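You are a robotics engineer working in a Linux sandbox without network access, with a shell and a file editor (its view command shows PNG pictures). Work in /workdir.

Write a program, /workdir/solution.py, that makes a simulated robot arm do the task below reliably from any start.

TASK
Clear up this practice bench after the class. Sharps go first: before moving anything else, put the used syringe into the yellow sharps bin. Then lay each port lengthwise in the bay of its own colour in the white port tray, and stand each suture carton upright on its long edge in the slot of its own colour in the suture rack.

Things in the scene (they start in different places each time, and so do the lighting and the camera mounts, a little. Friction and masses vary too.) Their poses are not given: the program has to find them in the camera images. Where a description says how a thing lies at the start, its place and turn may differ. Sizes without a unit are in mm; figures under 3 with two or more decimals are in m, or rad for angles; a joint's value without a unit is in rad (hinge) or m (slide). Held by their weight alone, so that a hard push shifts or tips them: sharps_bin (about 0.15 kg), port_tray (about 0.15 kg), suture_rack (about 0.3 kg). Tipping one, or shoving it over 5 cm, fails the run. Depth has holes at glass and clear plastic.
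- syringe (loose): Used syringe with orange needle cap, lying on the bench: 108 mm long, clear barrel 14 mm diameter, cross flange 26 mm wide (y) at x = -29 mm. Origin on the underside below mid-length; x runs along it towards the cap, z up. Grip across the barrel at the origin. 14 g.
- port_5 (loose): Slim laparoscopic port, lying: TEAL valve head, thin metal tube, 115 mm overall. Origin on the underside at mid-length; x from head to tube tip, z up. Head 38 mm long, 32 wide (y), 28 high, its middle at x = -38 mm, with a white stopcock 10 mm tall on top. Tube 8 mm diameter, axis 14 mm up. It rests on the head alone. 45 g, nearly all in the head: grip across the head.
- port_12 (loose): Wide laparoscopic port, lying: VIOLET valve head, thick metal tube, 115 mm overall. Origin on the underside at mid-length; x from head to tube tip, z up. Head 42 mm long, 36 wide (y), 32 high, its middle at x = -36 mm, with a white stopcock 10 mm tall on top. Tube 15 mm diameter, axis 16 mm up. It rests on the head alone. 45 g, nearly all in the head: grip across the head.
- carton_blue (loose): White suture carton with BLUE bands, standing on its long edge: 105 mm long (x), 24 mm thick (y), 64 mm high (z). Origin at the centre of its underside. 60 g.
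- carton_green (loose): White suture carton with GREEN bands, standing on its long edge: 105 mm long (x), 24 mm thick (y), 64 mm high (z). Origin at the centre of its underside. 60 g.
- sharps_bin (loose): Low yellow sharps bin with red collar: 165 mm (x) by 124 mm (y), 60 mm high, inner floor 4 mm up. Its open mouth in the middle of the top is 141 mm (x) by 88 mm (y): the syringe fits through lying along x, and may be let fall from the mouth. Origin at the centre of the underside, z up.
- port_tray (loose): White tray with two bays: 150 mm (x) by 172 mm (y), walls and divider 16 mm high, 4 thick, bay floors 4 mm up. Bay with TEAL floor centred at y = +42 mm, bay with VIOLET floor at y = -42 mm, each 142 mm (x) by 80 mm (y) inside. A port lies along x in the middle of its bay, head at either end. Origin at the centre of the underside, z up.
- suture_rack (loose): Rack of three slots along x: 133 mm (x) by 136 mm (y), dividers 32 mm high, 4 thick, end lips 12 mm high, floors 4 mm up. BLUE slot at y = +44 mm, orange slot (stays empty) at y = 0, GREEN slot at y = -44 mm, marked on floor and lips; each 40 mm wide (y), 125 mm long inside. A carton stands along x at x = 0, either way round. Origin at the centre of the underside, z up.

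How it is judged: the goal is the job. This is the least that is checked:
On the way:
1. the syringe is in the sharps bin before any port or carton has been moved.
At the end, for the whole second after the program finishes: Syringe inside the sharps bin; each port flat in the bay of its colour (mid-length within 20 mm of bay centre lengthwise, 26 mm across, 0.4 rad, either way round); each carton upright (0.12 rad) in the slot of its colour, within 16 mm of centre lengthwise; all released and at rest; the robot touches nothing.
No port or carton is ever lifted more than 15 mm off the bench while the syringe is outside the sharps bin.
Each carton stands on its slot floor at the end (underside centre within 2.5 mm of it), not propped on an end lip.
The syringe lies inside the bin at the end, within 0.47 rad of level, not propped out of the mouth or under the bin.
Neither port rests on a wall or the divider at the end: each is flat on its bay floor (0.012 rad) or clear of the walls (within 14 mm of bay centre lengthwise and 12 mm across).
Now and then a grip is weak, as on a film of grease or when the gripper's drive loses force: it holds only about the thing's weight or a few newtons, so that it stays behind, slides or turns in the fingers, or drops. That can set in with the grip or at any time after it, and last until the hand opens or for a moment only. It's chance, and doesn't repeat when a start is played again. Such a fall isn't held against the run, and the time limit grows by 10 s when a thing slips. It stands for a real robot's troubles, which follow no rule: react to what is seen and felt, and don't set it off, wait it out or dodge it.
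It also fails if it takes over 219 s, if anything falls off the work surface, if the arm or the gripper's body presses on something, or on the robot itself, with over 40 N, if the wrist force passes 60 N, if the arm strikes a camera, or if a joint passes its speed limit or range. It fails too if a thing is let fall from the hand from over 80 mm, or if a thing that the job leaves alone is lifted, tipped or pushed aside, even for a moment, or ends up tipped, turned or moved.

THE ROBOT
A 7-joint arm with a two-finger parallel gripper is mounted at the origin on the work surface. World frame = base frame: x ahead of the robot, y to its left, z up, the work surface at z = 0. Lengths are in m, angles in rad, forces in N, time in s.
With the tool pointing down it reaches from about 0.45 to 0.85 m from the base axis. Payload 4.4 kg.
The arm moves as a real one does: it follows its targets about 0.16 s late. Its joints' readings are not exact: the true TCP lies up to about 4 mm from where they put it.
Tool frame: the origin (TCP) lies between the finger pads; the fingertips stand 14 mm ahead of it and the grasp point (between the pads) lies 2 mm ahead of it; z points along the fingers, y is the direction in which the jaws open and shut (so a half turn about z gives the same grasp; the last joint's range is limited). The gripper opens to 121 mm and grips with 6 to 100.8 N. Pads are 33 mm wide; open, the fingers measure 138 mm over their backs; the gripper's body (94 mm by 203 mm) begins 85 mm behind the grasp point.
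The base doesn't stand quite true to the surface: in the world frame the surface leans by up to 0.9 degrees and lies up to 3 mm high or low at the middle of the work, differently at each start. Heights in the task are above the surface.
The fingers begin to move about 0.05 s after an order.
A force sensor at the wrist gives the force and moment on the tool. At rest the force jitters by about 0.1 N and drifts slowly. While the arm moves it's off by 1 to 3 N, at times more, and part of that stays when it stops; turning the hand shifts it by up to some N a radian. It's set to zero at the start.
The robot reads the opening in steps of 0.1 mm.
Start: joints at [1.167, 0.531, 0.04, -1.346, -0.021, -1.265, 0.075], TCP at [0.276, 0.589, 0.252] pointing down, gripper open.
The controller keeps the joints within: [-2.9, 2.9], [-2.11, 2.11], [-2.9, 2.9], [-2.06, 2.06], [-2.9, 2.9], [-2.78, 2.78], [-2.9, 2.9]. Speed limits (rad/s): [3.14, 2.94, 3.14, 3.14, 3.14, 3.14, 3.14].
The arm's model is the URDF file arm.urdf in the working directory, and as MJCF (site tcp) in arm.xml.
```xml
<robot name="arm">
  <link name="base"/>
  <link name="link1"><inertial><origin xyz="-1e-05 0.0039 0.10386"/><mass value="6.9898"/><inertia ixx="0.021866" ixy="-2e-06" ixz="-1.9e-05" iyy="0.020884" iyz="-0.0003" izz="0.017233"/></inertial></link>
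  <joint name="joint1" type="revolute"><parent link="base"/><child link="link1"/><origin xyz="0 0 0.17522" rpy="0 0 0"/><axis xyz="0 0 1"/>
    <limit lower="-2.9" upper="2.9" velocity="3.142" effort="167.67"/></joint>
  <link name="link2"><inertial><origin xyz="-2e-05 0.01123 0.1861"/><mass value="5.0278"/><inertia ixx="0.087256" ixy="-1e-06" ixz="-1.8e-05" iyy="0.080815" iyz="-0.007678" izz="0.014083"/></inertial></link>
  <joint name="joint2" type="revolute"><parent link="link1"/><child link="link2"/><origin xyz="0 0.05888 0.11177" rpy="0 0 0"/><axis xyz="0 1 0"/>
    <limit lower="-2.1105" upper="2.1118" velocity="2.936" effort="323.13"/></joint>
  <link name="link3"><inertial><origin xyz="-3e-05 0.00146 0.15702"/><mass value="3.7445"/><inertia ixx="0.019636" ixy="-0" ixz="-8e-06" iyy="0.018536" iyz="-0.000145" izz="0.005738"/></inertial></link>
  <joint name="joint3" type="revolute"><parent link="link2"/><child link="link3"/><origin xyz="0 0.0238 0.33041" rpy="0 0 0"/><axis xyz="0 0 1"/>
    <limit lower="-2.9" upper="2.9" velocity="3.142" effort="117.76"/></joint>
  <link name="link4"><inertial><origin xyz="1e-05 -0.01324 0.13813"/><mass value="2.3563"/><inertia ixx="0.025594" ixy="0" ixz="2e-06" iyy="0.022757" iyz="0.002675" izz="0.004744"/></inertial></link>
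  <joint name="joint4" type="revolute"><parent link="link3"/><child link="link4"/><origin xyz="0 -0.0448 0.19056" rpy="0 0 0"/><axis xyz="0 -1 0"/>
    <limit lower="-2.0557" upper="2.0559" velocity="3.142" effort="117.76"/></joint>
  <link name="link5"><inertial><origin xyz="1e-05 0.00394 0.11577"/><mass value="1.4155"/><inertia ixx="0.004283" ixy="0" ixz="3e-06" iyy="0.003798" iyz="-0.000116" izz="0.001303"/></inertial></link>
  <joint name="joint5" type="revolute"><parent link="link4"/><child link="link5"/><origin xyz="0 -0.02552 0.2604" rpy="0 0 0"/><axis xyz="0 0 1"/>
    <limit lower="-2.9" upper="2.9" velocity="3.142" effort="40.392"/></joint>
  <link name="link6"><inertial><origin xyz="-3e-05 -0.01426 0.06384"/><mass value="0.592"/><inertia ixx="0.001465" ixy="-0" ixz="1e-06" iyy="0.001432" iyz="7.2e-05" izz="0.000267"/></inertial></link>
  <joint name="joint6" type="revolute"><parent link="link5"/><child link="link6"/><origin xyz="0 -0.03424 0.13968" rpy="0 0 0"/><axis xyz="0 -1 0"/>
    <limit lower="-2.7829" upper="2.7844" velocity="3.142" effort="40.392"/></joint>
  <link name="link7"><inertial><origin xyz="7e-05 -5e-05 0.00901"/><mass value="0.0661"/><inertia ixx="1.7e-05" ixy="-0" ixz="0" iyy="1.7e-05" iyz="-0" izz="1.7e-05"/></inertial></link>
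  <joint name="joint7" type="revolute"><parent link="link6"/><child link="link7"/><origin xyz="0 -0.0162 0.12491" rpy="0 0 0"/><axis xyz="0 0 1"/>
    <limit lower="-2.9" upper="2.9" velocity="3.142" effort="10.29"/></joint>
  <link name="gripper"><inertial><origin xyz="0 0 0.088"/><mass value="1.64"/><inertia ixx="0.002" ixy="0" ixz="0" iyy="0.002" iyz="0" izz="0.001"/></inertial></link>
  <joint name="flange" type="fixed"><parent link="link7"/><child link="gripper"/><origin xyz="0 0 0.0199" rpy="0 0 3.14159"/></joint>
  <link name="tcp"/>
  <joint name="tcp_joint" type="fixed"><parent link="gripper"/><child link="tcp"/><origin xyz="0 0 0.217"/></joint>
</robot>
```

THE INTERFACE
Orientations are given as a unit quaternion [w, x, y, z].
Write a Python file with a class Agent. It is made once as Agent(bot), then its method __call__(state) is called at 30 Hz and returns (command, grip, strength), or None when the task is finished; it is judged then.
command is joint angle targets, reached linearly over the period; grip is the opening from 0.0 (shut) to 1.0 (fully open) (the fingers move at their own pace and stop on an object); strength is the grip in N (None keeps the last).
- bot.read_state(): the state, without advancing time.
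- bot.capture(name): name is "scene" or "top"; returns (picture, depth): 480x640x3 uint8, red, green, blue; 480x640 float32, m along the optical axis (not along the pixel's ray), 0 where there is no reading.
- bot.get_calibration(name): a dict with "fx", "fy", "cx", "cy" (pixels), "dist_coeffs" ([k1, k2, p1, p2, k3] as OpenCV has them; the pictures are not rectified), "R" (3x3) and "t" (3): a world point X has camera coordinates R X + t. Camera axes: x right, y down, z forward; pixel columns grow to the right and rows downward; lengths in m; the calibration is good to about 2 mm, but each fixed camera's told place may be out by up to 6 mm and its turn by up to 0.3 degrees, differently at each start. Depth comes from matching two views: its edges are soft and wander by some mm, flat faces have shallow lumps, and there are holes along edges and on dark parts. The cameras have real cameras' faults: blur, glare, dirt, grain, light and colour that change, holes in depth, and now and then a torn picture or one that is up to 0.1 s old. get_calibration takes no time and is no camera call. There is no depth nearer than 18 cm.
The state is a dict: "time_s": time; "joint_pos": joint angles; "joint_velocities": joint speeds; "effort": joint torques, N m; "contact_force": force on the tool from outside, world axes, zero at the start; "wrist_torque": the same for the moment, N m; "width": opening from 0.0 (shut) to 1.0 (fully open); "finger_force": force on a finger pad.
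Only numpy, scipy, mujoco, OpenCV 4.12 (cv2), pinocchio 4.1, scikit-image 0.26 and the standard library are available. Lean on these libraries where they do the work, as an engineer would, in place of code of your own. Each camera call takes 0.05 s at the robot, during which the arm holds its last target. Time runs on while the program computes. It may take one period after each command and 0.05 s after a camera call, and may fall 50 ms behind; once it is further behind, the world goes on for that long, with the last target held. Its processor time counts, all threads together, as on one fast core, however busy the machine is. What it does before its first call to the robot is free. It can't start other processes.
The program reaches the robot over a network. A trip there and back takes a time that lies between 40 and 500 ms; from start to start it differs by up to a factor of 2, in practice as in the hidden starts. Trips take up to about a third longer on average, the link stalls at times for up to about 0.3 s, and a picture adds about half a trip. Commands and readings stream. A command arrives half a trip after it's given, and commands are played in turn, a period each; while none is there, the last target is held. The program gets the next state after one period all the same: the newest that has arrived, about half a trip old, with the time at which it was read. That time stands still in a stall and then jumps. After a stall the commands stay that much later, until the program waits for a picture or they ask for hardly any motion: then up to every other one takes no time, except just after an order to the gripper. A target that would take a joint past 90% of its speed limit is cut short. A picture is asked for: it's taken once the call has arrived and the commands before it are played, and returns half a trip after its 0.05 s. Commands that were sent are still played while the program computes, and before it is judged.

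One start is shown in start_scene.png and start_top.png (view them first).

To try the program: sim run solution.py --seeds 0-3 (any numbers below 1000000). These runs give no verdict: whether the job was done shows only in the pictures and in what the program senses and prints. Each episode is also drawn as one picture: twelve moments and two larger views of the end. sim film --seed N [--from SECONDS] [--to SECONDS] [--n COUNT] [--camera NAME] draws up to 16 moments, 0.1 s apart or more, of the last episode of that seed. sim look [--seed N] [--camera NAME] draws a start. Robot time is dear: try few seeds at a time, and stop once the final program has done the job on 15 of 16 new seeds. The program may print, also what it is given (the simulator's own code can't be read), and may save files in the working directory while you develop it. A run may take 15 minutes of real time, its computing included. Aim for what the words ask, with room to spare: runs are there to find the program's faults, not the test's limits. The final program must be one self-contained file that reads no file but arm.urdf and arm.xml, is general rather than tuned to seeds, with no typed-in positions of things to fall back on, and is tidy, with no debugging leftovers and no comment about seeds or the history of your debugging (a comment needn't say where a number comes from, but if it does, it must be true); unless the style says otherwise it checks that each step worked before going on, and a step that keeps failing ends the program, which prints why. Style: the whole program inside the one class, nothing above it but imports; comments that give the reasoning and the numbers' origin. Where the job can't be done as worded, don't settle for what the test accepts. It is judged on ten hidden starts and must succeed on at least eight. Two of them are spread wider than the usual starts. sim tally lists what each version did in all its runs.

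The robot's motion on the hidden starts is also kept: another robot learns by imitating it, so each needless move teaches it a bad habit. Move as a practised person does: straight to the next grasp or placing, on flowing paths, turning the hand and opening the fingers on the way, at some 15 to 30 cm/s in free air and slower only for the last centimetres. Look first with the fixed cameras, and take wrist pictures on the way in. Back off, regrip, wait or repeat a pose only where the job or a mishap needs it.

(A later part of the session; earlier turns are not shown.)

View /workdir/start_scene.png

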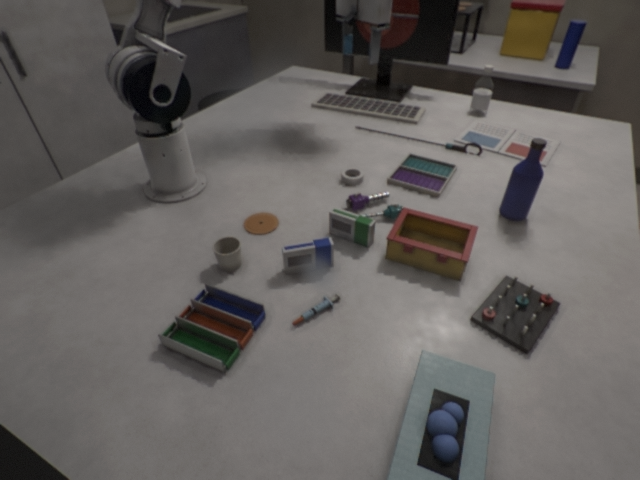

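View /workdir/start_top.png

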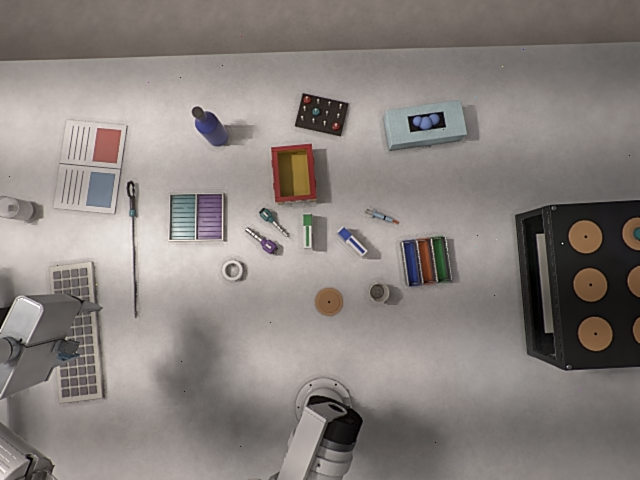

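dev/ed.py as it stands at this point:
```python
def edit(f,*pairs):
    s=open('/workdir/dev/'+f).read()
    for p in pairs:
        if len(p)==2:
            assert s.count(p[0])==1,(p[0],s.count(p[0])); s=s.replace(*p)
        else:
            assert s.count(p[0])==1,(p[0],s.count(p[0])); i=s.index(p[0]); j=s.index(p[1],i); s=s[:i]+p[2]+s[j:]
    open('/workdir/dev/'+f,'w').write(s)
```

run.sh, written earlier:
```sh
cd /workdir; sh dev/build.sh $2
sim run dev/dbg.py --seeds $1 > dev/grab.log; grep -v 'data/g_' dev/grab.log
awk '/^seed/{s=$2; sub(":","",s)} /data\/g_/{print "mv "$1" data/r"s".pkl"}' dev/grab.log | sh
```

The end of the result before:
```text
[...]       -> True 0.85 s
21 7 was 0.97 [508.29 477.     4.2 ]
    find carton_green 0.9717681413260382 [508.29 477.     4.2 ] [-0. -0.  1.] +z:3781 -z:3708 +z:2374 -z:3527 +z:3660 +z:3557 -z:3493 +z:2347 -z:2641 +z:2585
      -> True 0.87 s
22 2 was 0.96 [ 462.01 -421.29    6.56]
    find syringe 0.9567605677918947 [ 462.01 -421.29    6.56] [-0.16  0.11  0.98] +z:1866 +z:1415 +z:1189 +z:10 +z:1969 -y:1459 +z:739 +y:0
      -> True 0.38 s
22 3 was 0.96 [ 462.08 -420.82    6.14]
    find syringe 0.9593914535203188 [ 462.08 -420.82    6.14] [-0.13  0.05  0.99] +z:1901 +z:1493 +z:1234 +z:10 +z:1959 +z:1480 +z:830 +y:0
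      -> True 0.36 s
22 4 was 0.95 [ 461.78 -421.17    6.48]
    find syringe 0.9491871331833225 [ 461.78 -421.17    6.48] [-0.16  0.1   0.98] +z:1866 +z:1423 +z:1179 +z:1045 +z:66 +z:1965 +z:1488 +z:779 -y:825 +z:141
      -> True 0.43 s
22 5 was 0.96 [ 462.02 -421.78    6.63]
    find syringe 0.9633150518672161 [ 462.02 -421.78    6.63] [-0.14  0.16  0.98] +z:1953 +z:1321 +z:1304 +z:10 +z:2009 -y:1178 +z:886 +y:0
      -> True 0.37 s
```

```bash
cd /workdir; python - <<'E'
import sys; sys.path.insert(0,'dev'); from ed import edit
edit('c_see.py',("pose=pose.copy(), gain=1.0,","pose=pose.copy(), gain=1.0, unmapped=None,"))
edit('b_job.py',
("            other = ~self._covered(view, True, 7) & ~self._covered(view, False, 4)\n","            camera.unmapped = self._covered(view, True, 7)\n            other = ~camera.unmapped & ~self._covered(view, False, 4)\n"),
("        new = (cv2.blur(np.linalg.norm(change * (0.5, 0.5, 1), axis=2), (3, 3)) > 1) & ~self._covered(view, True, 7)\n",
 "        new = cv2.blur(np.linalg.norm(change * (0.5, 0.5, 1), axis=2), (3, 3)) > 1\n        new &= ~self._covered(view, True, 7) & ~camera.unmapped\n"),
("        return best.pose if sure and best.score > self.MATCH else None","        # The best of many tries must clear a higher bar than a thing checked where it is expected.\n        return best.pose if sure and best.score > self.MATCH + 0.1 * (not expected) else None"),
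)
E
sh dev/run.sh 20-23 dev/drop.py | grep -v "check\| grip \|release.*None"
```

```text
seed 20: stopped at 42.21 s: the force at the wrist passed 60 N (42.21 s, 4.91 s of it while the program computed)
  peaks (forces smoothed over 0.04 s; joint_speed as a share of its limit): {'wrist_N': 61.49, 'joint_speed': 0.5}
  printed:
    2.0 pick syringe [0.39 0.15 0.02 0.32 0.   0.  ] open 0.044 to [ 0.58 -0.02  0.04  0.01  0.    0.  ] 2.703
       ### drop syringe 56
    9.4 release syringe slipped out 11.853 0.0 [ 2.34 -0.57  0.33]
    syringe slipped out; looking for it
    12.4 find syringe 0.92 [569.94 -21.94   4.2 ] [0. 0. 1.] +z:581 +z:336 +z:587 +z:10 +z:486 +z:530 +z:162 +z:457 +z:0 +y:83
    13.0 pick carton_blue [ 0.42 -0.05  0.05 -0.43  0.    0.  ] open 0.054 to [ 0.52  0.46  0.06 -0.07  0.    0.  ] 10.096
       ### drop carton_blue 59
    18.6 release carton_blue slipped out 22.028 0.0 [ 3.5   1.12 -0.28]
    carton_blue slipped out; looking for it
    21.3 find rack 0.54 [517.77 420.84   0.  ] [0. 0. 1.] +z:1743 +z:1743 +z:1744 +z:1747 +z:1741 +z:1906 +z:1906 +z:1897 +z:1947 +z:1635
    21.3 find carton_blue 0.947 [533.96 420.57   9.21] [ 0.11 -0.1   0.99] +z:4002 +z:4003 -z:3695 -y:1553 +y:1518 +z:4522 +z:4523 -z:4293 -y:3695 +y:3592
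    24.9 find rack 0.929 [518.48 420.76   0.  ] [ 0. -0.  1.] +z:3181 +z:3181 +z:3187 +z:3141 +z:3168 +z:2984 +z:2984 +z:2978 +z:2820 +z:2886
    25.8 pick carton_blue [ 0.53  0.42  0.06 -0.05 -0.11  0.  ] open 0.054 to [ 0.52  0.46  0.06 -0.06  0.    0.  ] 7.773
    30.5 pick port_5 [ 0.67  0.11  0.02 -1.04  0.    0.  ] open 0.062 to [ 0.45 -0.35  0.03  0.15  0.    0.  ] 7.588
       ### drop port_5 56
    36.6 release port_5 slipped out 30.315 0.0 [ 2.24 -0.82 -0.21]
    port_5 slipped out; looking for it
    39.0 find port_5 0.916 [ 568.23 -232.52    0.  ] [ 0. -0.  1.] +z:1245 +y:1097 -y:1054 -y:894 +y:828 +z:1170 +y:1049 -y:1021 -y:863 +y:727
    40.0 pick port_12 [ 0.47 -0.19  0.02 -0.57  0.    0.  ] open 0.066 to [ 0.46 -0.43  0.03  0.15  0.    0.  ] 5.52
seed 21: ran (60.02 s, 7.62 s of it while the program computed)
  peaks (forces smoothed over 0.04 s; joint_speed as a share of its limit): {'wrist_N': 6.05, 'joint_speed': 0.47}
  printed:
    2.2 pick syringe [ 0.52 -0.04  0.02 -0.84  0.    0.  ] open 0.044 to [ 0.45 -0.25  0.04 -0.12  0.    0.  ] 3.772
       ### drop syringe 24
    9.8 release syringe slipped out 11.853 0.0 [ 0.04 -0.55  0.17]
    syringe slipped out; looking for it
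    12.5 find syringe 0.889 [ 503.57 -136.12    0.2 ] [0. 0. 1.] +z:379 +z:115 +z:10 +z:10 +z:233 +z:103 +y:0 +z:0
    12.9 pick syringe [ 0.5  -0.13  0.02 -0.55  0.    0.  ] open 0.044 to [ 0.45 -0.25  0.04 -0.12  0.    0.  ] 1.535
    18.8 pick carton_green [0.44 0.08 0.05 0.17 0.   0.  ] open 0.054 to [0.51 0.43 0.06 0.05 0.   0.  ] 8.871
       ### drop carton_green 46
    25.1 release carton_green slipped out 22.133 0.0 [ 1.13 -0.15  0.47]
    carton_green slipped out; looking for it
    28.1 find carton_green 0.986 [511.25 351.75  11.  ] [-0.01 -0.83  0.56] -y:2032 +y:1996 +y:1991 -y:2035 +y:1994 -y:3476 +y:3459 +y:3449 -y:3451 +y:3445
    29.1 pick port_5 [0.42 0.24 0.02 0.13 0.   0.  ] open 0.062 to [ 0.73  0.15  0.03 -0.12  0.    0.  ] 7.8
       ### drop port_5 25
    34.0 release port_5 slipped out 30.105 0.0 [-0.15 -0.6  -0.44]
    port_5 slipped out; looking for it
    36.8 find port_5 0.972 [654.77 213.39  10.53] [-0.17 -0.95  0.27] -z:964 -y:990 +y:971 +z:874 -z:910 -z:1026 -y:1026 +y:1004 +z:965 -z:890
    37.7 pick carton_blue [ 0.69 -0.13  0.05 -0.03  0.    0.  ] open 0.054 to [0.5  0.51 0.06 0.05 0.   0.  ] 6.811
       ### drop carton_blue 51
    43.6 release carton_blue slipped out 22.238 0.0 [-0.77 -1.46 -0.03]
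    carton_blue slipped out; looking for it
    46.2 find port_12 0.81 [595.29 260.29  38.25] [-0.4  -0.74 -0.55] -z:569 +y:421 -y:379 +z:326 +z:350 -z:925 +y:940 -y:1094 +z:970 +z:817
    46.2 find carton_blue 0.948 [583.32 247.45  30.29] [-0.09 -0.97  0.24] -y:705 +y:667 +y:525 -y:588 +y:765 -y:3018 +y:2951 +y:2278 -y:2322 +y:1678
    50.5 find carton_blue 0.935 [583.25 250.02  28.54] [-0.1  -0.96  0.26] -y:745 +y:698 +y:599 -y:665 +y:796 -y:2768 +y:2750 +y:2157 -y:2218 +y:1593
    54.2 find carton_blue 0.939 [584.06 249.03  27.56] [-0.11 -0.95  0.3 ] -y:756 +y:703 +y:582 -y:636 +y:762 -y:2874 +y:2859 +y:2182 -y:2231 +y:1572
    57.7 find carton_blue 0.944 [583.05 248.94  29.07] [-0.1  -0.96  0.24] -y:763 +y:709 +y:562 -y:615 +y:748 -y:2887 +y:2829 +y:2188 -y:2231 +y:1592
    Giving up: carton_blue cannot be found
seed 22: stopped at 69.93 s: the force at the wrist passed 60 N (69.93 s, 3.95 s of it while the program computed)
  peaks (forces smoothed over 0.04 s; joint_speed as a share of its limit): {'wrist_N': 61.4, 'joint_speed': 0.68}
  printed:
    2.4 pick syringe [ 0.61 -0.27  0.02 -0.52  0.    0.  ] open 0.044 to [ 0.44 -0.42  0.04  0.05  0.    0.  ] 4.507
       ### drop syringe 10
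    10.5 release syringe slipped out 11.748 0.0 [0.76 1.36 0.67]
    syringe slipped out; looking for it
    13.3 find syringe 0.927 [ 608.42 -273.58    0.2 ] [0. 0. 1.] +z:590 +z:181 +z:10 +z:10 +z:535 +z:64 +z:0 +z:0
    13.7 pick syringe [ 0.61 -0.27  0.02 -0.51  0.    0.  ] open 0.044 to [ 0.44 -0.42  0.04  0.05  0.    0.  ] 2.034
    19.6 pick port_5 [0.48 0.   0.02 0.77 0.   0.  ] open 0.054 to [ 0.71 -0.08  0.03  0.1   0.    0.  ] 7.301
       ### drop port_5 15
    25.2 release port_5 slipped out 30.21 0.0 [-0.36  0.99 -1.05]
    port_5 slipped out; looking for it
    28.0 find port_5 0.959 [441.37  12.08   0.  ] [0. 0. 1.] +z:924 -y:892 +y:893 -z:725 +z:676 +z:877 -y:844 +y:839 -z:761 +z:84
    28.7 pick port_5 [0.48 0.02 0.02 0.26 0.   0.  ] open 0.062 to [ 0.71 -0.08  0.03  0.1   0.    0.  ] 6.636
    34.7 pick port_12 [ 0.54 -0.03  0.02  0.99  0.    0.  ] open 0.066 to [ 0.72 -0.16  0.03  0.1   0.    0.  ] 5.366
       ### drop port_12 18
    39.0 release port_12 slipped out 34.196 0.0 [-0.93  0.68  1.56]
    port_12 slipped out; looking for it
    42.6 find port_12 0.943 [532.22 -54.18   0.  ] [ 0. -0.  1.] +z:1543 -y:1410 +y:1392 -z:857 +z:847 +z:1448 -y:1389 +y:1340 -z:992 +z:603
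    43.6 pick port_12 [ 0.56 -0.04  0.02  0.43  0.    0.  ] open 0.048 to [ 0.72 -0.16  0.03  0.1   0.    0.  ] 6.929
    49.6 pick carton_green [0.45 0.17 0.05 1.41 0.   0.  ] open 0.054 to [ 0.46  0.4   0.06 -0.13  0.    0.  ] 4.356
       ### drop carton_green 10
    54.5 release carton_green slipped out 22.238 0.0 [-0.14 -1.01  0.09]
    carton_green slipped out; looking for it
    57.3 find carton_green 0.98 [448.25 170.34   0.2 ] [-0. -0.  1.] +z:3292 -z:3115 +z:2289 -z:1771 +z:3292 +z:3080 -z:2931 +z:2128 -z:1656 +z:3067
    58.1 pick carton_green [0.45 0.17 0.05 1.42 0.   0.  ] open 0.054 to [ 0.46  0.4   0.06 -0.13  0.    0.  ] 3.709
    64.1 pick carton_blue [0.58 0.27 0.05 1.2  0.   0.  ] open 0.054 to [ 0.47  0.48  0.06 -0.13  0.    0.  ] 2.071
       ### drop carton_blue 50
    69.7 release carton_blue slipped out 22.133 0.0 [ 0.29  1.14 -0.78]
    carton_blue slipped out; looking for it
seed 23: ran (15.12 s, 1.63 s of it while the program computed)
  peaks (forces smoothed over 0.04 s; joint_speed as a share of its limit): {'wrist_N': 5.04, 'joint_speed': 0.35}
  printed:
    2.2 pick syringe [ 0.57 -0.09  0.02  1.94  0.    0.  ] open 0.044 to [0.56 0.1  0.04 3.02 0.   0.  ] 3.619
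       ### drop syringe 25
    10.1 release syringe slipped out 11.853 0.0 [-2.49  1.39 -0.17]
    syringe slipped out; looking for it
    13.1 find syringe 0.942 [590.3   24.32   0.2 ] [0. 0. 1.] +z:644 +z:208 +z:10 +z:10 +z:614 +z:179 +z:0 +y:0
    Giving up: there is no room or reach to move syringe
seed 20 drawn, picture: /workdir/pics/film_33_20.png
seed 21 drawn, picture: /workdir/pics/film_33_21.png
seed 22 drawn, picture: /workdir/pics/film_33_22.png
seed 23 drawn, picture: /workdir/pics/film_33_23.png
4 run
```

```bash
cd /workdir; sim film --seed 20 --from 35.4 --to 42.2 --n 16; sim film --seed 22 --from 68.2 --to 69.9 --n 12; ls data/r2*; python dev/replay.py 21 23 > /dev/null; tail -5 dev/grab.log; ls pics
```

View /workdir/pics/v.png

```text
picture: /workdir/pics/part_1_20.png
picture: /workdir/pics/part_2_22.png
data/r2.pkl
data/r20.pkl
data/r21.pkl
data/r22.pkl
data/r23.pkl
seed 20 drawn, picture: /workdir/pics/film_33_20.png
seed 21 drawn, picture: /workdir/pics/film_33_21.png
seed 22 drawn, picture: /workdir/pics/film_33_22.png
seed 23 drawn, picture: /workdir/pics/film_33_23.png
4 run
film_18_0.png
film_18_1.png
film_22_0.png
film_22_1.png
film_22_2.png
film_22_3.png
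film_26_14.png
film_26_4.png
film_26_8.png
film_26_9.png
film_29_20.png
film_29_21.png
film_29_22.png
film_33_20.png
film_33_21.png
film_33_22.png
film_33_23.png
look_1.png
look_2.png
part_0_0.png
part_1_20.png
part_2_22.png
v.png
```

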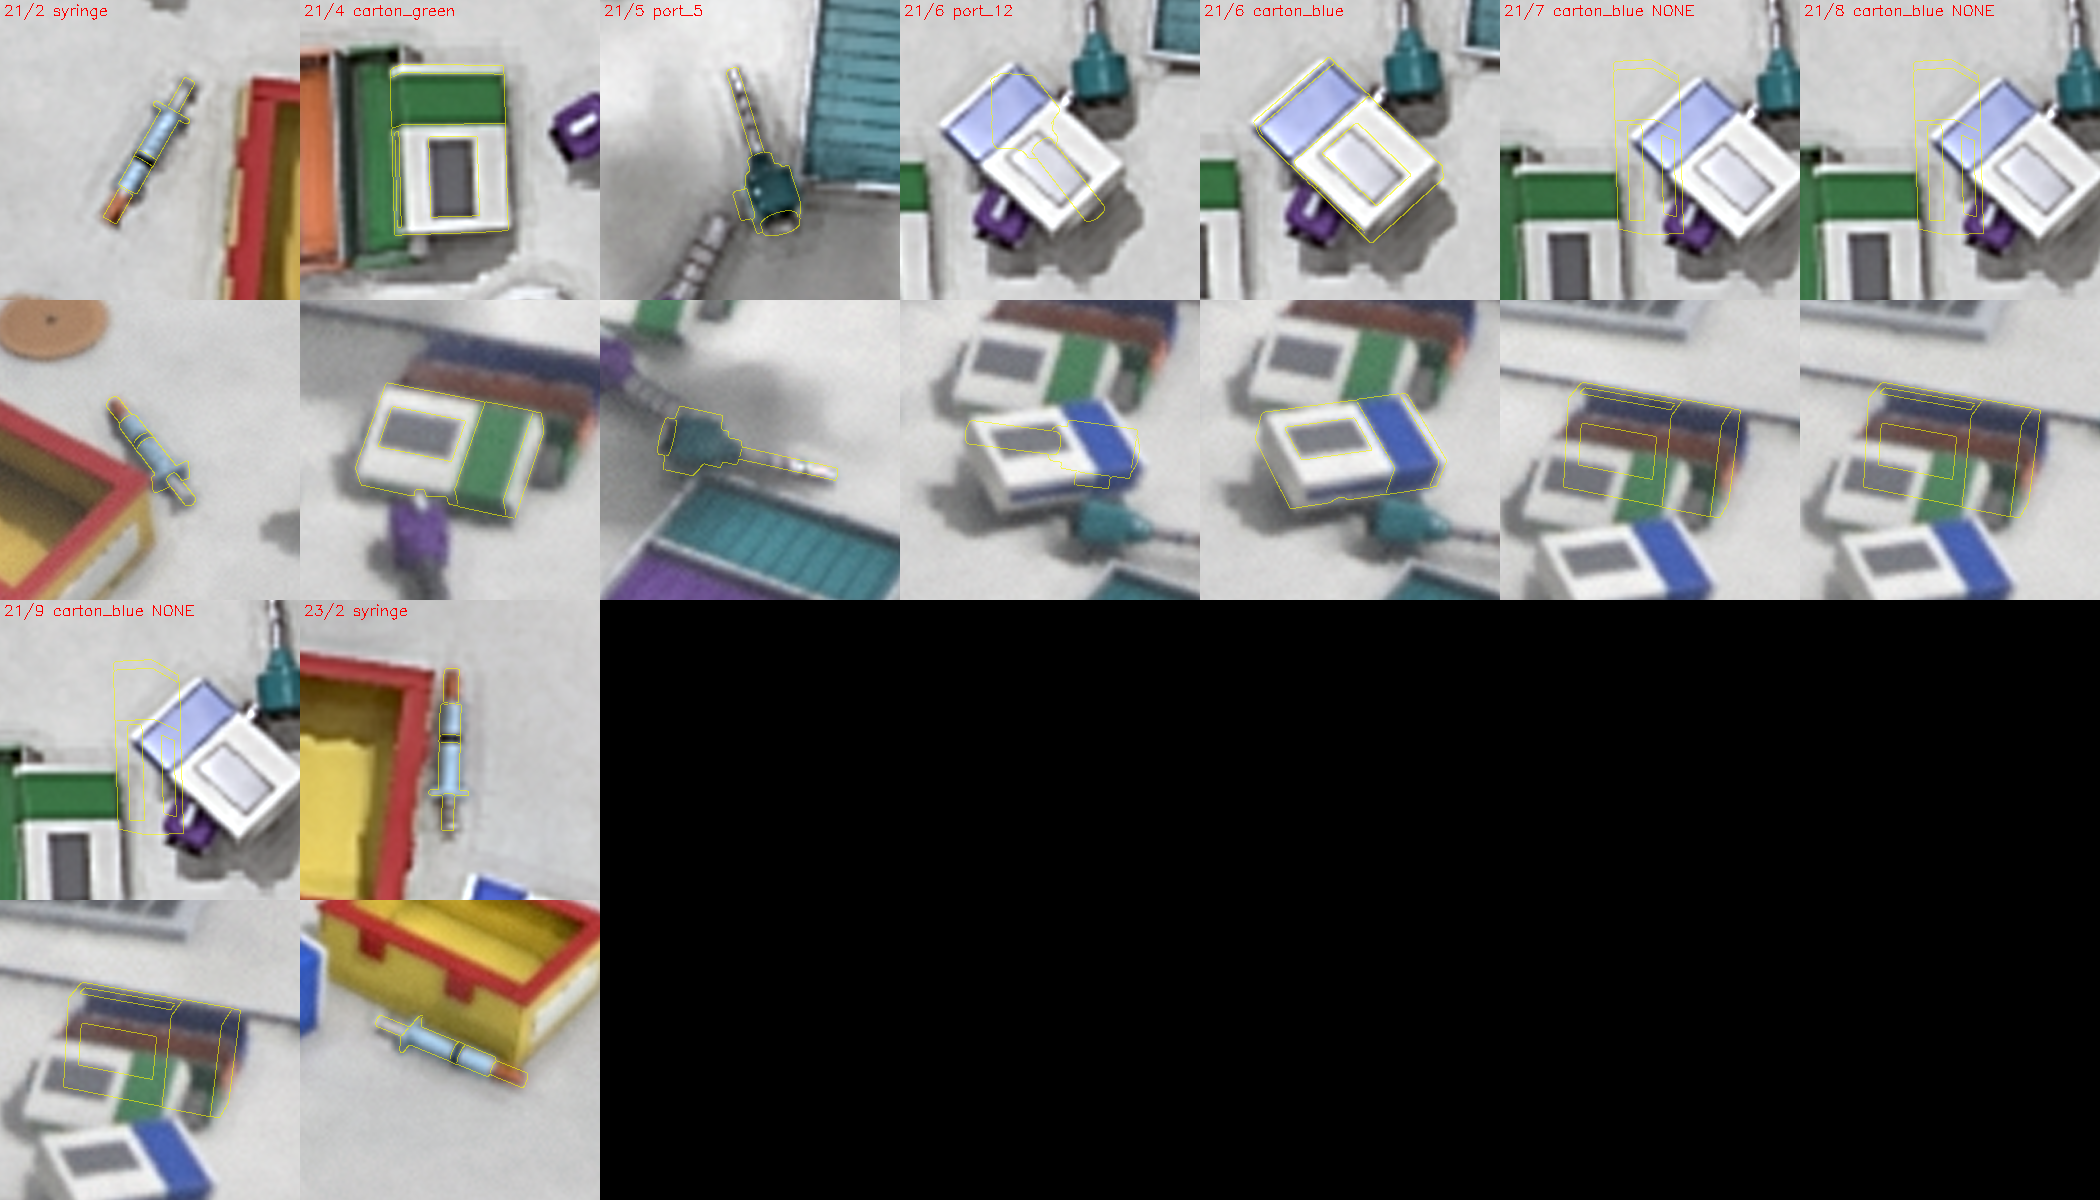

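View /workdir/pics/part_1_20.png

View /workdir/pics/part_2_22.png

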